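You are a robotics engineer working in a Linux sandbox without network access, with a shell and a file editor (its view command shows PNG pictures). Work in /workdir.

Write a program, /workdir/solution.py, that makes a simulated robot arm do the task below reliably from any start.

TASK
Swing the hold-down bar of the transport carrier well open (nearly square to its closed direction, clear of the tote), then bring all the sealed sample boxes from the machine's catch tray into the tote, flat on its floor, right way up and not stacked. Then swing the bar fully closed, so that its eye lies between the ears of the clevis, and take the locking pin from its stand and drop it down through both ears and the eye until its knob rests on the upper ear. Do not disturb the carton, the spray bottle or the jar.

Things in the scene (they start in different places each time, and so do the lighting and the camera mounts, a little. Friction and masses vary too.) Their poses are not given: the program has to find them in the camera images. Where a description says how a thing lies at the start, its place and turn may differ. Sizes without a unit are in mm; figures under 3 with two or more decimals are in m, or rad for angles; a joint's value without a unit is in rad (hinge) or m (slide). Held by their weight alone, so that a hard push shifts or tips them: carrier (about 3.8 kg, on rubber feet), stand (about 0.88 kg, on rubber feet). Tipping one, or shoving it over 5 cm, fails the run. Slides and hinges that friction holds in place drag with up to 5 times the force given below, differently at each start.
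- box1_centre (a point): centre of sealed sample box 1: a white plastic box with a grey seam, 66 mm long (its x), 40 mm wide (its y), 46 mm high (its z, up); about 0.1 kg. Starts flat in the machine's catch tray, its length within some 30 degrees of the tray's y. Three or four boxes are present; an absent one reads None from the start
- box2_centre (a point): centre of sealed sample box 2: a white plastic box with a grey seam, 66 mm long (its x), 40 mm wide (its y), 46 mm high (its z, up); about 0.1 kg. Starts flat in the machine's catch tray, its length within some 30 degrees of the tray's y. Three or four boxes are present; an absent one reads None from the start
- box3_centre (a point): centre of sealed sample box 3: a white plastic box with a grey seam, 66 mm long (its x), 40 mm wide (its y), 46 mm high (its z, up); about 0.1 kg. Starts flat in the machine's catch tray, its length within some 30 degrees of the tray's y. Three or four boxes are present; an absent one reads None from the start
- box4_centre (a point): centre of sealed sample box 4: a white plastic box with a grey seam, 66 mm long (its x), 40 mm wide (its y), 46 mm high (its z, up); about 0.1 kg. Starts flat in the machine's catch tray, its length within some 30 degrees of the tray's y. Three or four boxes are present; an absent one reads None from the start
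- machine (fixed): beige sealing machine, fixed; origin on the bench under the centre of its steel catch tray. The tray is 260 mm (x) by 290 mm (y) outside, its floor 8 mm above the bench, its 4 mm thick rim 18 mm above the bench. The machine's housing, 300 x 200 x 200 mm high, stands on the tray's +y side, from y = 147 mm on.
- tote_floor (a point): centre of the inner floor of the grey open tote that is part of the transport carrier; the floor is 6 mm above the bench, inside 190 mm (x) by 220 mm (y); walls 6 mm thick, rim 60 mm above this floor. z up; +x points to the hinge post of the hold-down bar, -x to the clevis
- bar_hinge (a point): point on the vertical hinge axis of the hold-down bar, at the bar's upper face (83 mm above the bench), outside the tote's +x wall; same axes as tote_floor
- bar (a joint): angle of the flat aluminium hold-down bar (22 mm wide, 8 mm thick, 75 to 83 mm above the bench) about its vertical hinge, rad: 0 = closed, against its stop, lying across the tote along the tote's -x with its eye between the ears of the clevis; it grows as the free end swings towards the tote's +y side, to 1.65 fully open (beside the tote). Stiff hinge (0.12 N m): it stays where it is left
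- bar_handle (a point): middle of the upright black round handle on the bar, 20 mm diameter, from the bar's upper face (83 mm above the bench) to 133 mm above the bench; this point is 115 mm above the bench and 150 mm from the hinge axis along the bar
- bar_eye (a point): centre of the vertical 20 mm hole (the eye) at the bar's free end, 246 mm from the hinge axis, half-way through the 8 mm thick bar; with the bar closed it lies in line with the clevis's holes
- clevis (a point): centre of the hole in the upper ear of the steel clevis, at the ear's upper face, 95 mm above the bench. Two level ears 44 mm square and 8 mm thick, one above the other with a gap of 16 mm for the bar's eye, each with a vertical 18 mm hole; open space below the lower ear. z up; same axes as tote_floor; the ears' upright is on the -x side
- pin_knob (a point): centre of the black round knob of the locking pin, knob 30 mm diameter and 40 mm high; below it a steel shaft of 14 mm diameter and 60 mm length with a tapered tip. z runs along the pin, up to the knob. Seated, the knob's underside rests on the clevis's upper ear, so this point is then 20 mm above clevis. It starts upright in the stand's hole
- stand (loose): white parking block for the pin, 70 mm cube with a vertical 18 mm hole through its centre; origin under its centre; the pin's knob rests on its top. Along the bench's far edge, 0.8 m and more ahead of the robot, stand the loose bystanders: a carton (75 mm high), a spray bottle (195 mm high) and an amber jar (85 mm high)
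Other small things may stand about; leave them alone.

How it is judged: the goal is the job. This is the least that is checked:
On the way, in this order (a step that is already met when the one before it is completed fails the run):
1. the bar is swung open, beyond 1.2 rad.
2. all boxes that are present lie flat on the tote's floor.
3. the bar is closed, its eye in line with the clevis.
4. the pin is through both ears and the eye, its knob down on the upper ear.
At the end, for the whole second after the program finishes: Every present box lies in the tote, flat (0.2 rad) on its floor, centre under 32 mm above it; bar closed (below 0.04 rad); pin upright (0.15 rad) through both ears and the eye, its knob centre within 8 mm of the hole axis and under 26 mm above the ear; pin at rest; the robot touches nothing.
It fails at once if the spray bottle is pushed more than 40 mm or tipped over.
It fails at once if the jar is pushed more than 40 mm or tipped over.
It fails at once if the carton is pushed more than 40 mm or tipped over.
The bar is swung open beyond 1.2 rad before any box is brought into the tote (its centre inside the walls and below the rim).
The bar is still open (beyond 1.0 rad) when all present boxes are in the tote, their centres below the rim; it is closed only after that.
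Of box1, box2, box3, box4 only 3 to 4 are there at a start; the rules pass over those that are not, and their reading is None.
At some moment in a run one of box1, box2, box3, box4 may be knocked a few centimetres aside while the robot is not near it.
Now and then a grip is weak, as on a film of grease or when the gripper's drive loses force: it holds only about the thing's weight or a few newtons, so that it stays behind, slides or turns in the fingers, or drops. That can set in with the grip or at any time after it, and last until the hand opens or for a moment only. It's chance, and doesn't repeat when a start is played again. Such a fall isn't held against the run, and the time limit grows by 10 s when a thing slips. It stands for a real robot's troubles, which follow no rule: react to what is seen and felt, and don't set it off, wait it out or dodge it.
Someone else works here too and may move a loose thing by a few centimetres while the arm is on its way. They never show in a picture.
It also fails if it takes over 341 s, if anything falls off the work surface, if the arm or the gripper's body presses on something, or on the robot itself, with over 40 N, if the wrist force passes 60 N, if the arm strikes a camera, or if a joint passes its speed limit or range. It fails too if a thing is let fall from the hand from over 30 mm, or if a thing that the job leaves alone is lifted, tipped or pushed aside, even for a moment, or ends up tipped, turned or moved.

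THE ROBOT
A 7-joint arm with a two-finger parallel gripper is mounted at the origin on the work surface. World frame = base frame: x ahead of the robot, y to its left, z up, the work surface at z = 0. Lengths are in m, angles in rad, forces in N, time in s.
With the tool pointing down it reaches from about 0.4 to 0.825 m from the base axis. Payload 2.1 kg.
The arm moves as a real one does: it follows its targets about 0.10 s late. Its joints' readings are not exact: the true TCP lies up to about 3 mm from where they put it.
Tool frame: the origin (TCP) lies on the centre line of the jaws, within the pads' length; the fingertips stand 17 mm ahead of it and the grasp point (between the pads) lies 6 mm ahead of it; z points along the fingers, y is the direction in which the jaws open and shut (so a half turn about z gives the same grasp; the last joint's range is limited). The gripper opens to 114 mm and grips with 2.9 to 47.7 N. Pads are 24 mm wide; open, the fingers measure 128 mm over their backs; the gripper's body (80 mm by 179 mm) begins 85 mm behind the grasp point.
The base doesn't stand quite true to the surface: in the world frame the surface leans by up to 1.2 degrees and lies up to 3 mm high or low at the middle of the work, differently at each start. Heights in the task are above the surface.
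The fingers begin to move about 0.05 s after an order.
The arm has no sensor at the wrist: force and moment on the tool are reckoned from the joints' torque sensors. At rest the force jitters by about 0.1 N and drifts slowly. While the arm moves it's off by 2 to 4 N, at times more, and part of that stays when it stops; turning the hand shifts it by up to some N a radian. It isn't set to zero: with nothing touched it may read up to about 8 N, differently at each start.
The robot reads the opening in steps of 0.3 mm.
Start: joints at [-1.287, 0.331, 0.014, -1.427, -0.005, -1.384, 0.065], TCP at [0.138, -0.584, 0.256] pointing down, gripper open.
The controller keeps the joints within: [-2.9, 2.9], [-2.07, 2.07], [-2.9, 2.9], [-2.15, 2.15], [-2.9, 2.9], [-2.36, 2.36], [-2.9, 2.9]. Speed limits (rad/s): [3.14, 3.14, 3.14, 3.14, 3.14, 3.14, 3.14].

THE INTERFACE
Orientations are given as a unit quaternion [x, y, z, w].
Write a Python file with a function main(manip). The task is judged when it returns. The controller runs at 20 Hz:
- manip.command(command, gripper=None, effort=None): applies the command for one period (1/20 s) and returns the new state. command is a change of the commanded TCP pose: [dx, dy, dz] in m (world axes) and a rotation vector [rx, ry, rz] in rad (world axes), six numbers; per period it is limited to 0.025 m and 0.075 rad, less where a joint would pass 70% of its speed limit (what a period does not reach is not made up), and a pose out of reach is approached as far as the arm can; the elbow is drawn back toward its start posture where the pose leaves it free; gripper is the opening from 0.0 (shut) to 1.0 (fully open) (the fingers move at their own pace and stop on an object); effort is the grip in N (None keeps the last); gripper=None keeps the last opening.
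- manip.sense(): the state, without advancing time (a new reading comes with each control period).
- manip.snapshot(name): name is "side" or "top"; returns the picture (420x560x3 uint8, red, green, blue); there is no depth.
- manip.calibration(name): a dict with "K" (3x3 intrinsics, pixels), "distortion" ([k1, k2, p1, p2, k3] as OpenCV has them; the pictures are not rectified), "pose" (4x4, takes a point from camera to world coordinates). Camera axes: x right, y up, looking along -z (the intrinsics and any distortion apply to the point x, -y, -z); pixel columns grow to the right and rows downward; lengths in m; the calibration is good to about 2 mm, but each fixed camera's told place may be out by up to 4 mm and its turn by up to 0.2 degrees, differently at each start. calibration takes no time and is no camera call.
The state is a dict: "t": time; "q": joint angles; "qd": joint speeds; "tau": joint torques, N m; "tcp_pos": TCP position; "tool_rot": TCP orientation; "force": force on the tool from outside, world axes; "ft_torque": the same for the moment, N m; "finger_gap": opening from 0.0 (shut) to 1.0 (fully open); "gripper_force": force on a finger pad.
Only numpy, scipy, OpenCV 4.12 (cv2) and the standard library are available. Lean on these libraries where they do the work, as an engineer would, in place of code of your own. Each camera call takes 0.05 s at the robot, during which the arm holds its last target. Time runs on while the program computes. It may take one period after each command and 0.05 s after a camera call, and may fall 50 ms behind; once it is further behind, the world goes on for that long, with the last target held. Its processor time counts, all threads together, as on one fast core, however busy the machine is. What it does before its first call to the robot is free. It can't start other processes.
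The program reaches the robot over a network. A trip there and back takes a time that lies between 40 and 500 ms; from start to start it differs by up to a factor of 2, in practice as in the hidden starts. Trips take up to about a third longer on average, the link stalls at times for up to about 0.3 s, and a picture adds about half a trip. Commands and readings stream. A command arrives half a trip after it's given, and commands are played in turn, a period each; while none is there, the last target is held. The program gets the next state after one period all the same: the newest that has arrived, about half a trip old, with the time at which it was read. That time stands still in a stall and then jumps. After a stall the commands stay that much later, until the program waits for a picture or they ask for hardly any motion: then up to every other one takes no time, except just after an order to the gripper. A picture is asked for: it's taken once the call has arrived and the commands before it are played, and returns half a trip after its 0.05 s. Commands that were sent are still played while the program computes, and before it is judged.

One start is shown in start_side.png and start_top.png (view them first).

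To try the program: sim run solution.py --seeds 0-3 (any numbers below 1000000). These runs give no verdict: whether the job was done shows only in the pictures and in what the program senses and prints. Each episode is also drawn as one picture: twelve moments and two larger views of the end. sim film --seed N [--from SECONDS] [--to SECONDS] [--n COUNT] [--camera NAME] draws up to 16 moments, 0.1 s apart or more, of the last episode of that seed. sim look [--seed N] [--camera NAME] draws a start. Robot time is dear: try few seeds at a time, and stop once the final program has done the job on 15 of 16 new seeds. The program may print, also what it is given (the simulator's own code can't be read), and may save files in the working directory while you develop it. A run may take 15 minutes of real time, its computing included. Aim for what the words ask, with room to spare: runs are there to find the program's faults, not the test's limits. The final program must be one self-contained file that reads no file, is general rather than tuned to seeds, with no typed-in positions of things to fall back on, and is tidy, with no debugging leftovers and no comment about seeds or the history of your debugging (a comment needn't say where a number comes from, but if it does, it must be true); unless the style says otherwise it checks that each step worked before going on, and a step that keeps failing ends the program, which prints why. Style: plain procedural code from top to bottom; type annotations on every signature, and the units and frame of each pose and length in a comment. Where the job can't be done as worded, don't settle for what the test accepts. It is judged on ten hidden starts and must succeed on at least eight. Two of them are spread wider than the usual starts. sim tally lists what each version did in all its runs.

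View /workdir/start_side.png

View /workdir/start_top.png

```bash
cd /workdir; ls -la; sim --help; sim run --help; sim look --help; sim film --help; nproc; python3 -V
```

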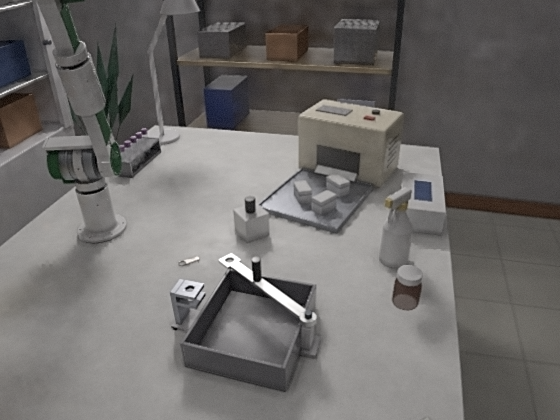

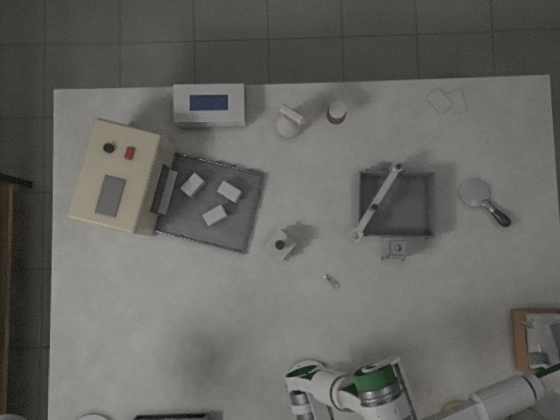

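```text
total 612
drwxr-xr-x  3 agent agent   4096 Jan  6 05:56 .
drwxr-xr-x 23 root  root    4096 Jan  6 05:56 ..
drwxr-xr-x  2 agent agent   4096 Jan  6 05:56 pics
-rw-r--r--  1 agent agent 312137 Jan  1  1970 start_side.png
-rw-r--r--  1 agent agent 295688 Jan  1  1970 start_top.png
usage: sim [-h] {run,look,film,tally} ...

positional arguments:
  {run,look,film,tally}

options:
  -h, --help            show this help message and exit
usage: sim run [-h] [--seeds SEEDS] [--film] program

positional arguments:
  program

options:
  -h, --help     show this help message and exit
  --seeds SEEDS
  --film
usage: sim look [-h] [--seed SEED] [--camera CAMERA]

options:
  -h, --help       show this help message and exit
  --seed SEED
  --camera CAMERA
usage: sim film [-h] [--seed SEED] [--from START] [--to STOP] [--n N]
                [--camera CAMERA]

options:
  -h, --help       show this help message and exit
  --seed SEED
  --from START
  --to STOP
  --n N
  --camera CAMERA
4
Python 3.13.15
```

```bash
cd /workdir; cat > probe.py <<'E'
import numpy as np, cv2, pickle, time, os
def main(manip):
    np.set_printoptions(precision=4,suppress=True,linewidth=150)
    d={}
    for n in ('top','side'):
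        d['cal_'+n]=manip.calibration(n); print(n,d['cal_'+n])
    s=manip.sense(); print(s)
    for n in ('top','side'):
        d[n]=[manip.snapshot(n) for i in range(4)]
        print(manip.sense()['t'])
    d['s']=s
    os.makedirs('data',exist_ok=True)
    pickle.dump(d,open('data/p_%d.pkl'%(time.time()*1000),'wb'))
E
time sim run probe.py --seeds 0-1; ls pics data; sim look --seed 2; pip list 2>/dev/null
```

```text
seed 0: ran (4.13 s)
  peaks (forces smoothed over 0.04 s; joint_speed as a share of its limit): {'wrist_N': 0.11, 'joint_speed': 0.0}
  printed:
    top {'K': array([[528.0665,   0.    , 289.8471],
           [  0.    , 528.0665, 207.6481],
           [  0.    ,   0.    ,   1.    ]]), 'distortion': array([0.0523, 0.    , 0.    , 0.    , 0.    ]), 'pose': array([[-0.0059,  0.9956, -0.0939,  0.3762],
           [-0.9999, -0.0068, -0.0093,  0.0096],
           [-0.0099,  0.0938,  0.9955,  1.6489],
           [ 0.    ,  0.    ,  0.    ,  1.    ]])}
    side {'K': array([[456.8538,   0.    , 282.1295],
           [  0.    , 456.8538, 218.9998],
           [  0.    ,   0.    ,   1.    ]]), 'distortion': array([-0.1197,  0.    ,  0.    ,  0.    ,  0.    ]), 'pose': array([[ 0.9634, -0.1486,  0.2232,  0.7793],
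           [ 0.2679,  0.4949, -0.8266, -0.9144],
           [ 0.0123,  0.8562,  0.5166,  0.6845],
           [ 0.    ,  0.    ,  0.    ,  1.    ]])}
    {'t': 0.0, 'q': array([-1.2856,  0.3348,  0.0173, -1.4273, -0.    , -1.3836,  0.0658]), 'qd': array([ 0.0058, -0.0004, -0.001 ,  0.0009, -0.0002,  0.0003,  0.0003]), 'tau': array([ -1.6274, -20.6363,  -2.2551,  14.2374,  -1.1344,   0.1202,   0.1397]), 'tcp_pos': array([ 0.1424, -0.5831,  0.2527]), 'tool_rot': array([ 0.7853, -0.619 , -0.    , -0.0035]), 'force': array([ 1.9965,  1.734 , -2.7702]), 'ft_torque': array([ 0.2969, -0.2057,  0.0845]), 'gripper_force': 0.0, 'finger_gap': 1.0000176149374669}
    1.3167
    2.7333
seed 1: ran (3.67 s)
  peaks (forces smoothed over 0.04 s; joint_speed as a share of its limit): {'wrist_N': 0.68, 'joint_speed': 0.02}
  printed:
    top {'K': array([[528.0665,   0.    , 289.8471],
           [  0.    , 528.0665, 207.6481],
           [  0.    ,   0.    ,   1.    ]]), 'distortion': array([0.0523, 0.    , 0.    , 0.    , 0.    ]), 'pose': array([[-0.0202,  0.9962, -0.0843,  0.3882],
           [-0.9998, -0.0202,  0.0006,  0.0396],
           [-0.0011,  0.0843,  0.9964,  1.6713],
           [ 0.    ,  0.    ,  0.    ,  1.    ]])}
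    side {'K': array([[456.8538,   0.    , 282.1295],
           [  0.    , 456.8538, 218.9998],
           [  0.    ,   0.    ,   1.    ]]), 'distortion': array([-0.1197,  0.    ,  0.    ,  0.    ,  0.    ]), 'pose': array([[ 0.9674, -0.1011,  0.2322,  0.7902],
           [ 0.2501,  0.5255, -0.8132, -0.8914],
           [-0.0398,  0.8448,  0.5336,  0.7031],
           [ 0.    ,  0.    ,  0.    ,  1.    ]])}
    {'t': 0.0, 'q': array([-1.2887,  0.3347,  0.0169, -1.4315, -0.0006, -1.3836,  0.0631]), 'qd': array([ 0.0111,  0.0029,  0.0179,  0.002 , -0.0109, -0.0039, -0.0029]), 'tau': array([  1.1724, -20.1351,  -0.2285,   9.7686,  -0.1267,  -0.6511,   0.061 ]), 'tcp_pos': array([ 0.1397, -0.582 ,  0.251 ]), 'tool_rot': array([ 0.7851, -0.6193, -0.0019, -0.0044]), 'force': array([-0.3229, -3.1527, -0.7548]), 'ft_torque': array([-0.0189, -0.0009, -0.0085]), 'gripper_force': 0.0, 'finger_gap': 1.0000176149374669}
    1.1
    2.2833
2 run
data:
p_1799215020834.pkl
p_1799215021765.pkl

pics:
picture: /workdir/pics/look_1.png

real	0m14.885s
user	0m0.072s
sys	0m0.018s
```

View /workdir/pics/look_1.png

```bash
cd /workdir; python3 -c "
import numpy,scipy,cv2;print(numpy.__version__,scipy.__version__,cv2.__version__)
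import pickle,glob,numpy as np
for i,f in enumerate(sorted(glob.glob('data/p_*'))):
    d=pickle.load(open(f,'rb'))
    ims=[]
    for n in ('top','side'):
        a=np.array(d[n]).astype(float); print(a.std(0,ddof=1).mean())
        ims.append(cv2.resize(a.mean(0).astype(np.uint8)[...,::-1],None,fx=3,fy=3,interpolation=cv2.INTER_CUBIC))
        cv2.imwrite(f'pics/p{i}_{n}.png',ims[-1])
"; python3 -c "import matplotlib"; python3 -c "import mujoco"; sim tally
```

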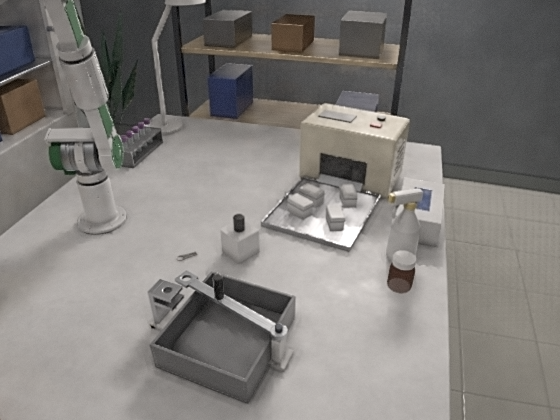

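```text
2.3.5 1.16.1 4.12.0
1.919186825299868
1.6093207366917575
1.9578812011401354
1.764517429302914
version 1, probe.py: 2 runs, on seeds 0-1; peak wrist force 1 N, highest fall 0 mm, largest shift of a thing to be left alone 0 mm
The program as it stands hasn't run.
Traceback (most recent call last):
  File "<string>", line 1, in <module>
    import matplotlib
ModuleNotFoundError: No module named 'matplotlib'
```

View /workdir/pics/p0_top.png

View /workdir/pics/p0_side.png

View /workdir/pics/p1_top.png

View /workdir/pics/p1_side.png

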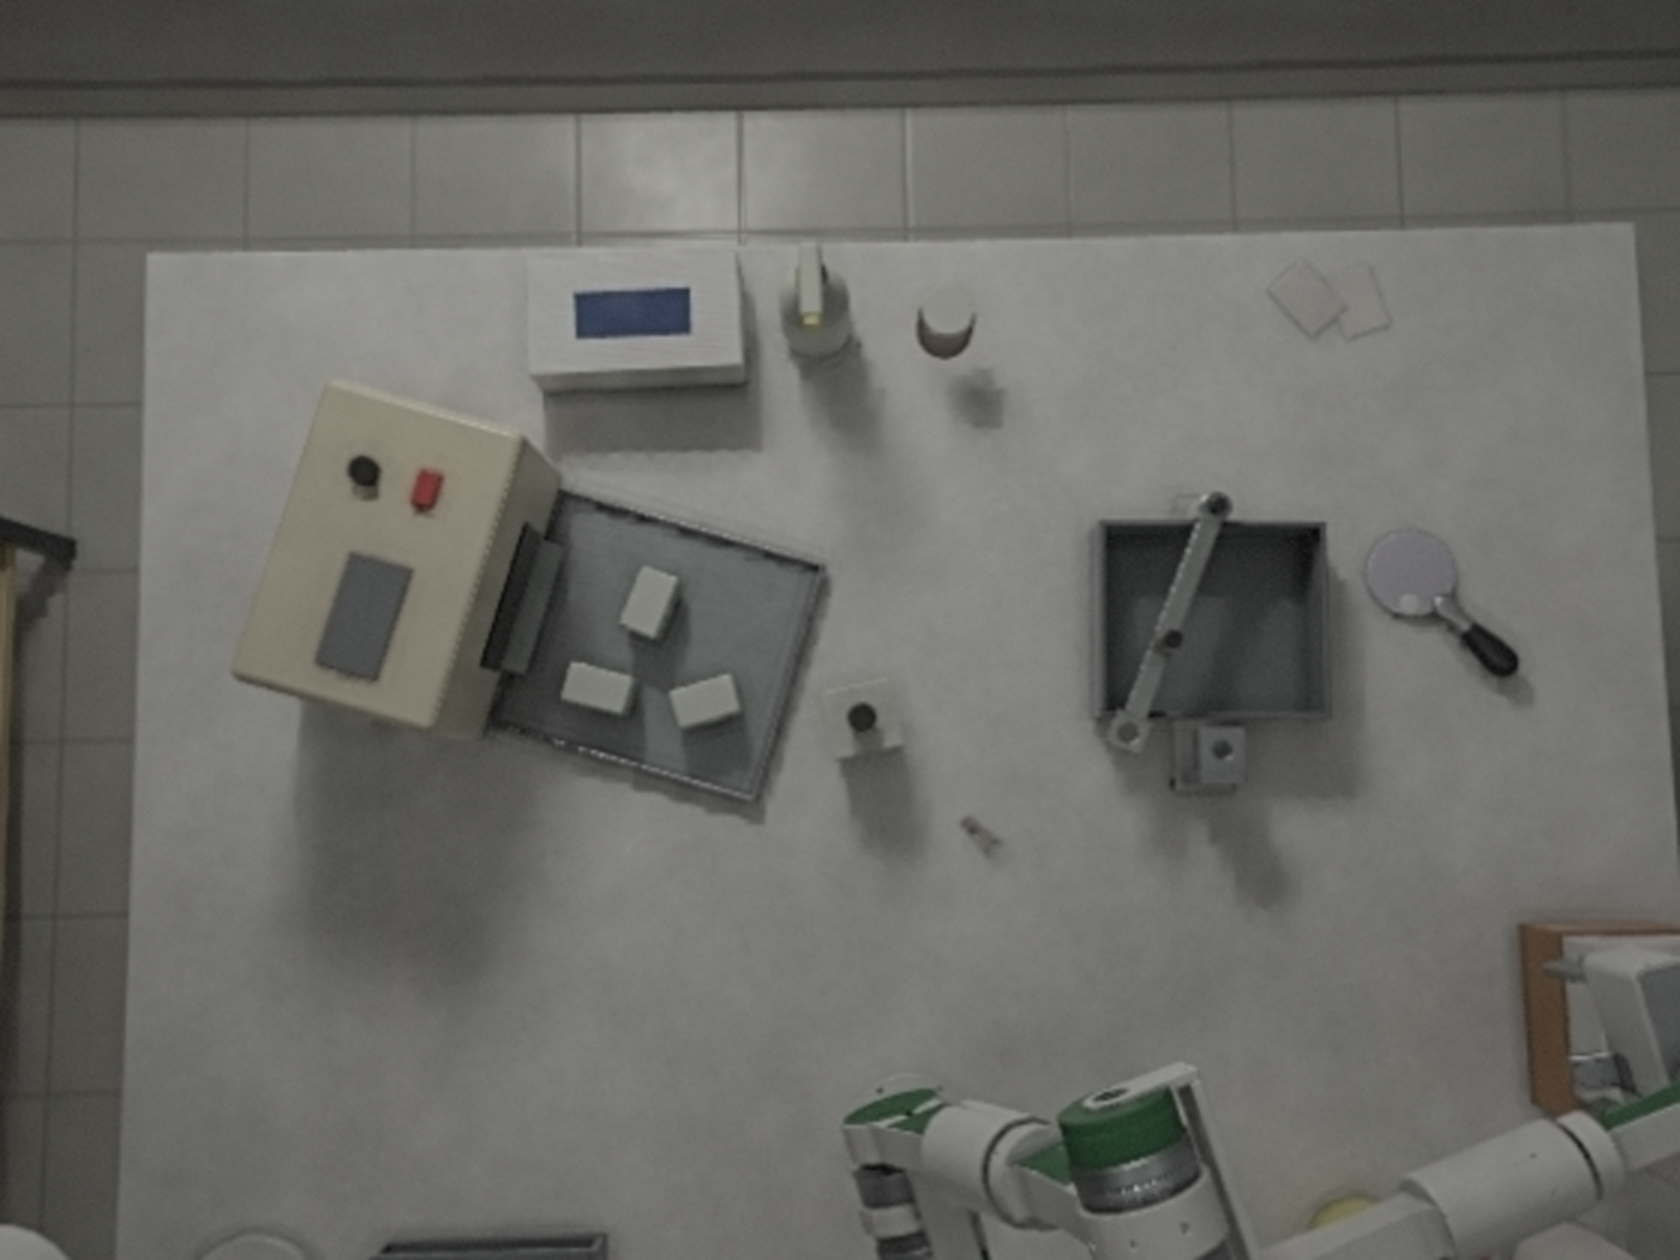

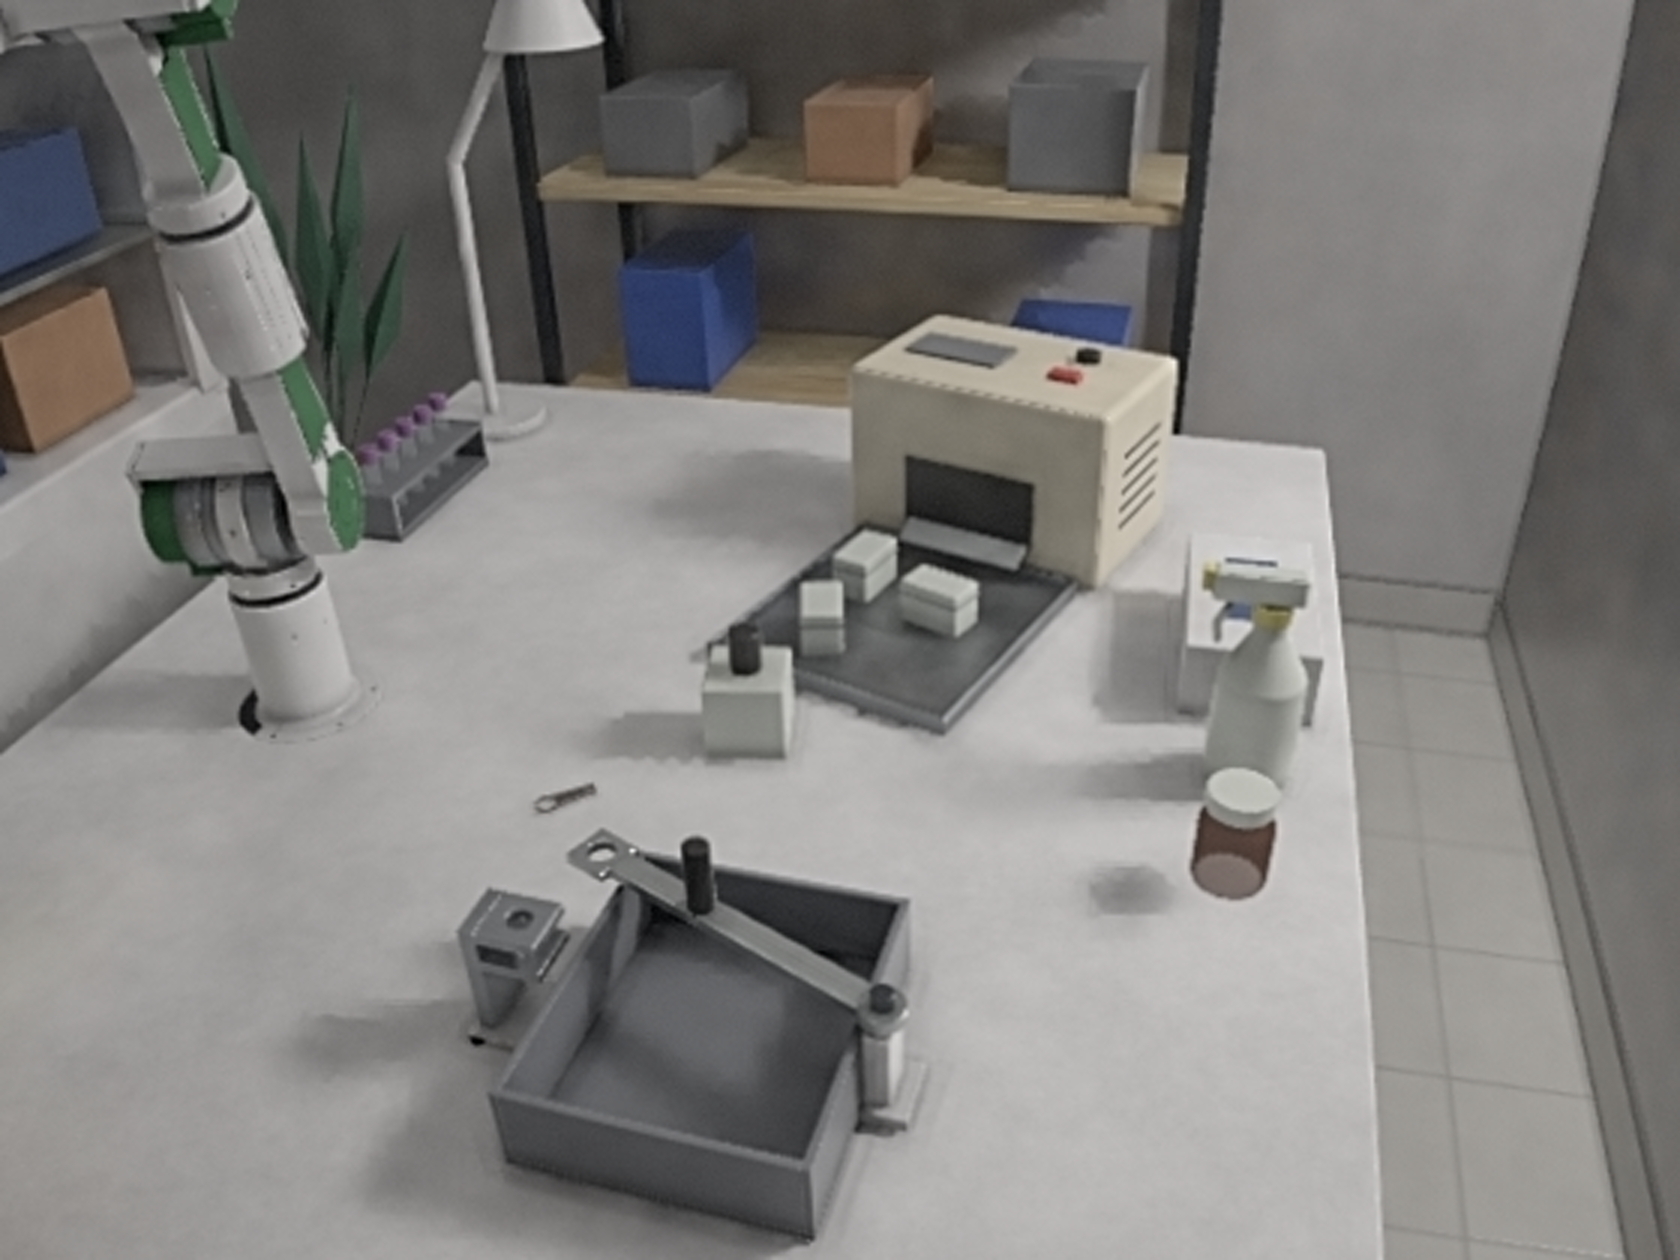

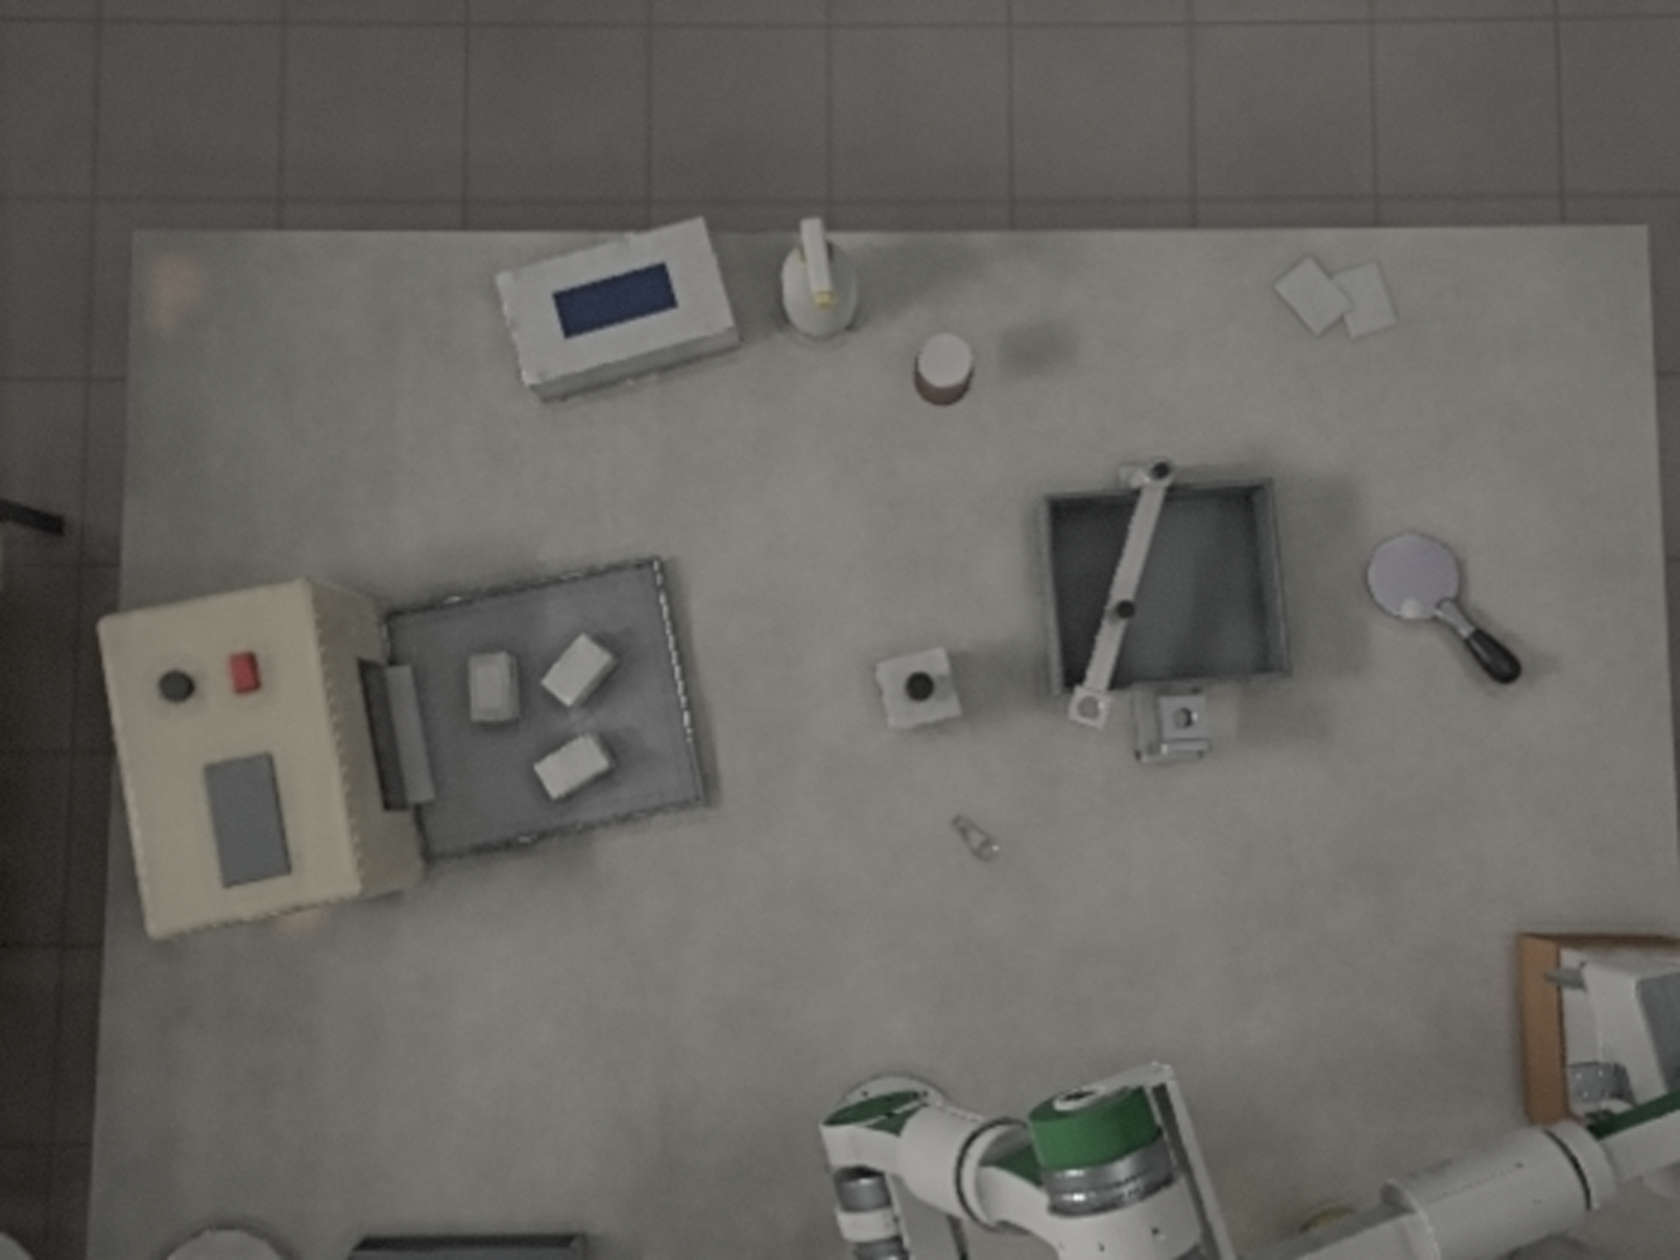

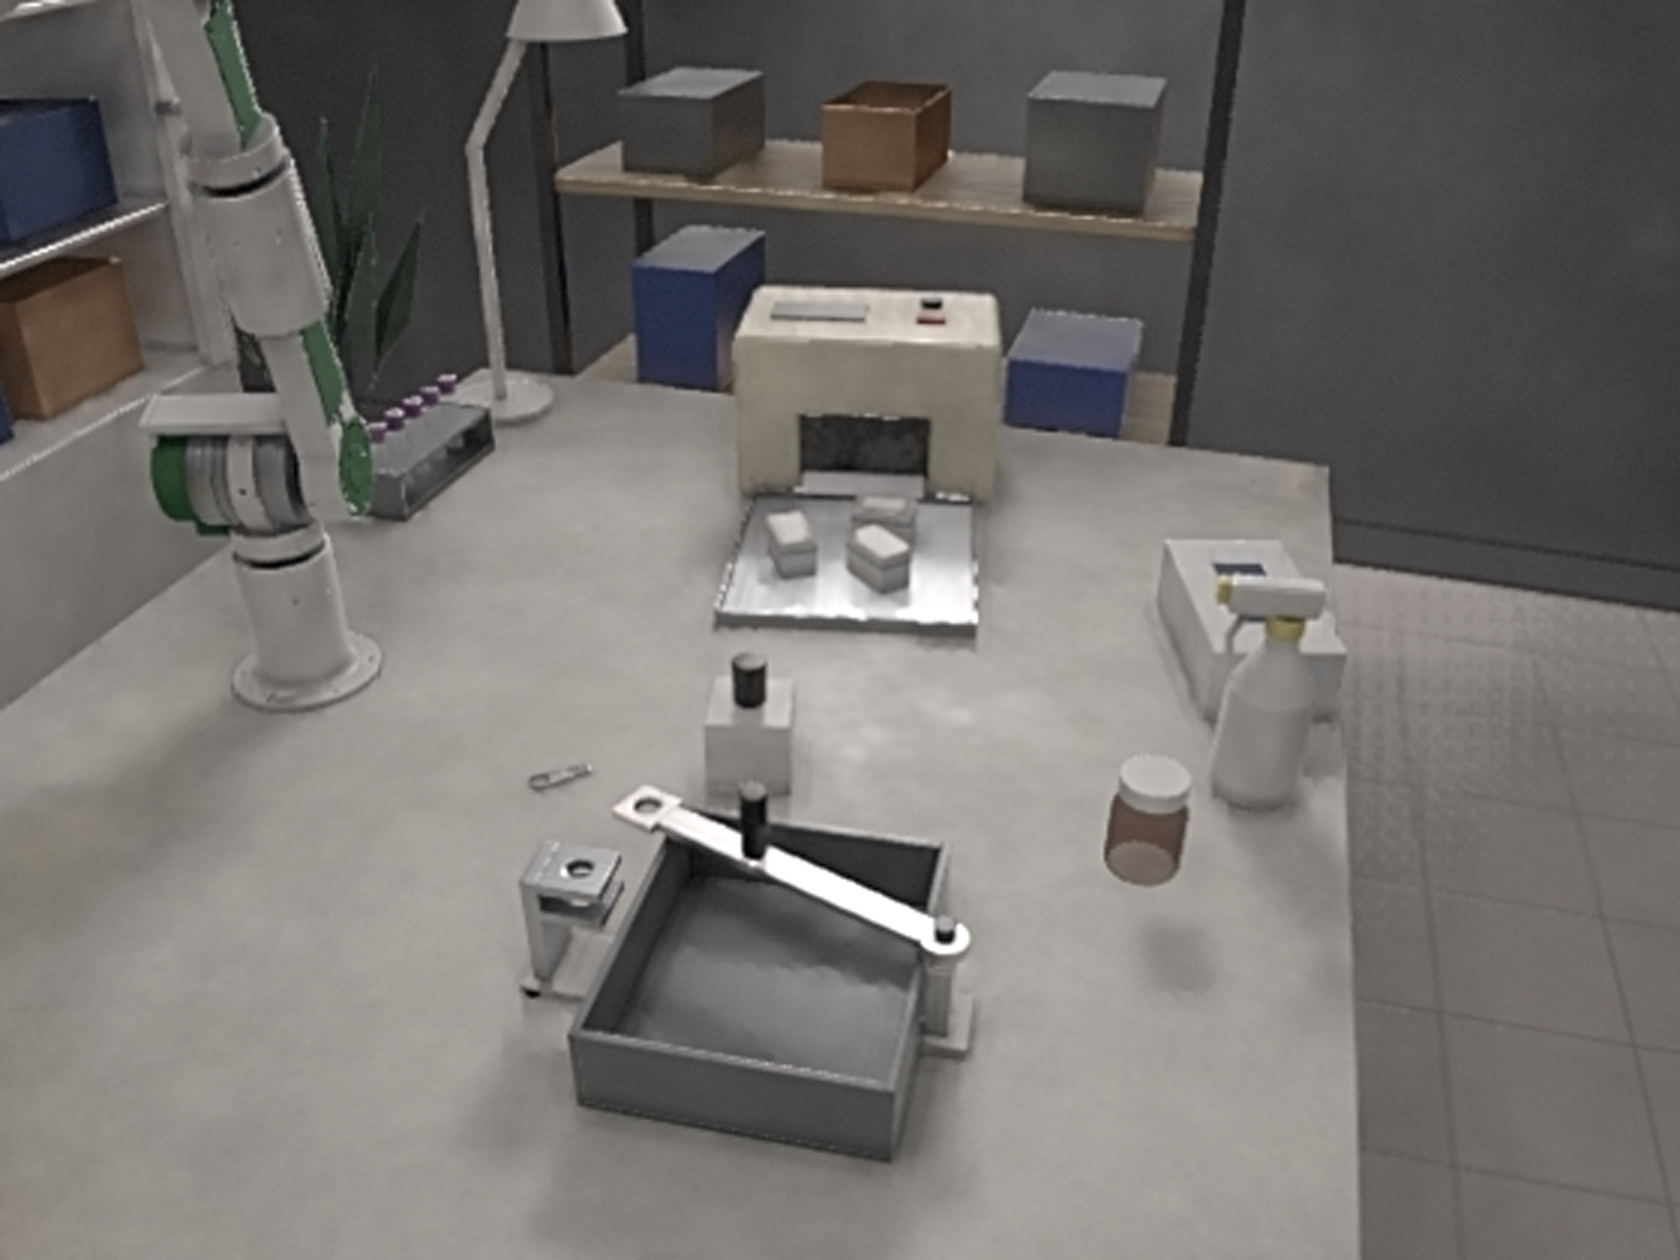

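```bash
cd /workdir; rm data/*; cat > probe.py <<'E'
import numpy as np, cv2, pickle, time, os, hashlib
def main(manip):
    d={}
    for n in ('top','side'):
        d['cal_'+n]=manip.calibration(n)
        d[n]=[manip.snapshot(n) for i in range(2)]
    h=hashlib.md5(d['cal_top']['pose'].tobytes()).hexdigest()[:8]
    pickle.dump(d,open('data/p_%s.pkl'%h,'wb')); print('HASH',h)
E
time sim run probe.py --seeds 0-35 > probe.log; python3 - <<'E'
import re,os
t=open('/workdir/probe.log').read()
for s,h in re.findall(r'seed (\d+):.*?HASH (\w+)',t,re.S): os.rename(f'/workdir/data/p_{h}.pkl',f'/workdir/data/s{int(s):03d}.pkl')
E
grep seed probe.log | head -40; python3 - <<'E'
import pickle,glob,numpy as np,cv2
D=[pickle.load(open(f,'rb')) for f in sorted(glob.glob('/workdir/data/s*'))]
for k in range(2):
  ims=[]
  for i,d in enumerate(D[k*18:k*18+18]):
    a=np.mean(d['top'],0).astype(np.uint8)[50:330,20:530,::-1].copy(); cv2.putText(a,str(i+k*18),(5,20),0,.7,(0,255,255),2); ims.append(a)
  cv2.imwrite(f'/workdir/pics/m{k}.png',np.vstack([np.hstack(ims[r*3:r*3+3]) for r in range(6)]))
E
```

```text
seed 0: ran (2.72 s)
seed 1: ran (2.48 s)
seed 2: ran (2.38 s)
seed 3: ran (2.4 s)
seed 4: ran (2.45 s)
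seed 5: ran (2.16 s)
seed 6: ran (2.63 s)
seed 7: ran (2.58 s)
seed 8: ran (2.21 s)
seed 9: ran (2.66 s)
seed 10: ran (2.68 s)
seed 11: ran (2.44 s)
seed 12: ran (2.17 s)
seed 13: ran (2.15 s)
seed 14: ran (2.18 s)
seed 15: ran (2.29 s)
seed 16: ran (2.66 s)
seed 17: ran (2.16 s)
seed 18: ran (2.53 s)
seed 19: ran (2.28 s)
seed 20: ran (2.41 s)
seed 21: ran (2.25 s)
seed 22: ran (2.38 s)
seed 23: ran (2.53 s)
seed 24: ran (2.27 s)
seed 25: ran (2.34 s)
seed 26: ran (2.56 s)
seed 27: ran (2.6 s)
seed 28: ran (2.5 s)
seed 29: ran (2.16 s)
seed 30: ran (2.4 s)
seed 31: ran (2.63 s)
seed 32: ran (2.22 s)
seed 33: ran (2.34 s)
seed 34: ran (2.37 s)
seed 35: ran (2.21 s)

real	1m7.054s
user	0m0.045s
sys	0m0.019s
```

View /workdir/pics/m0.png

View /workdir/pics/m1.png

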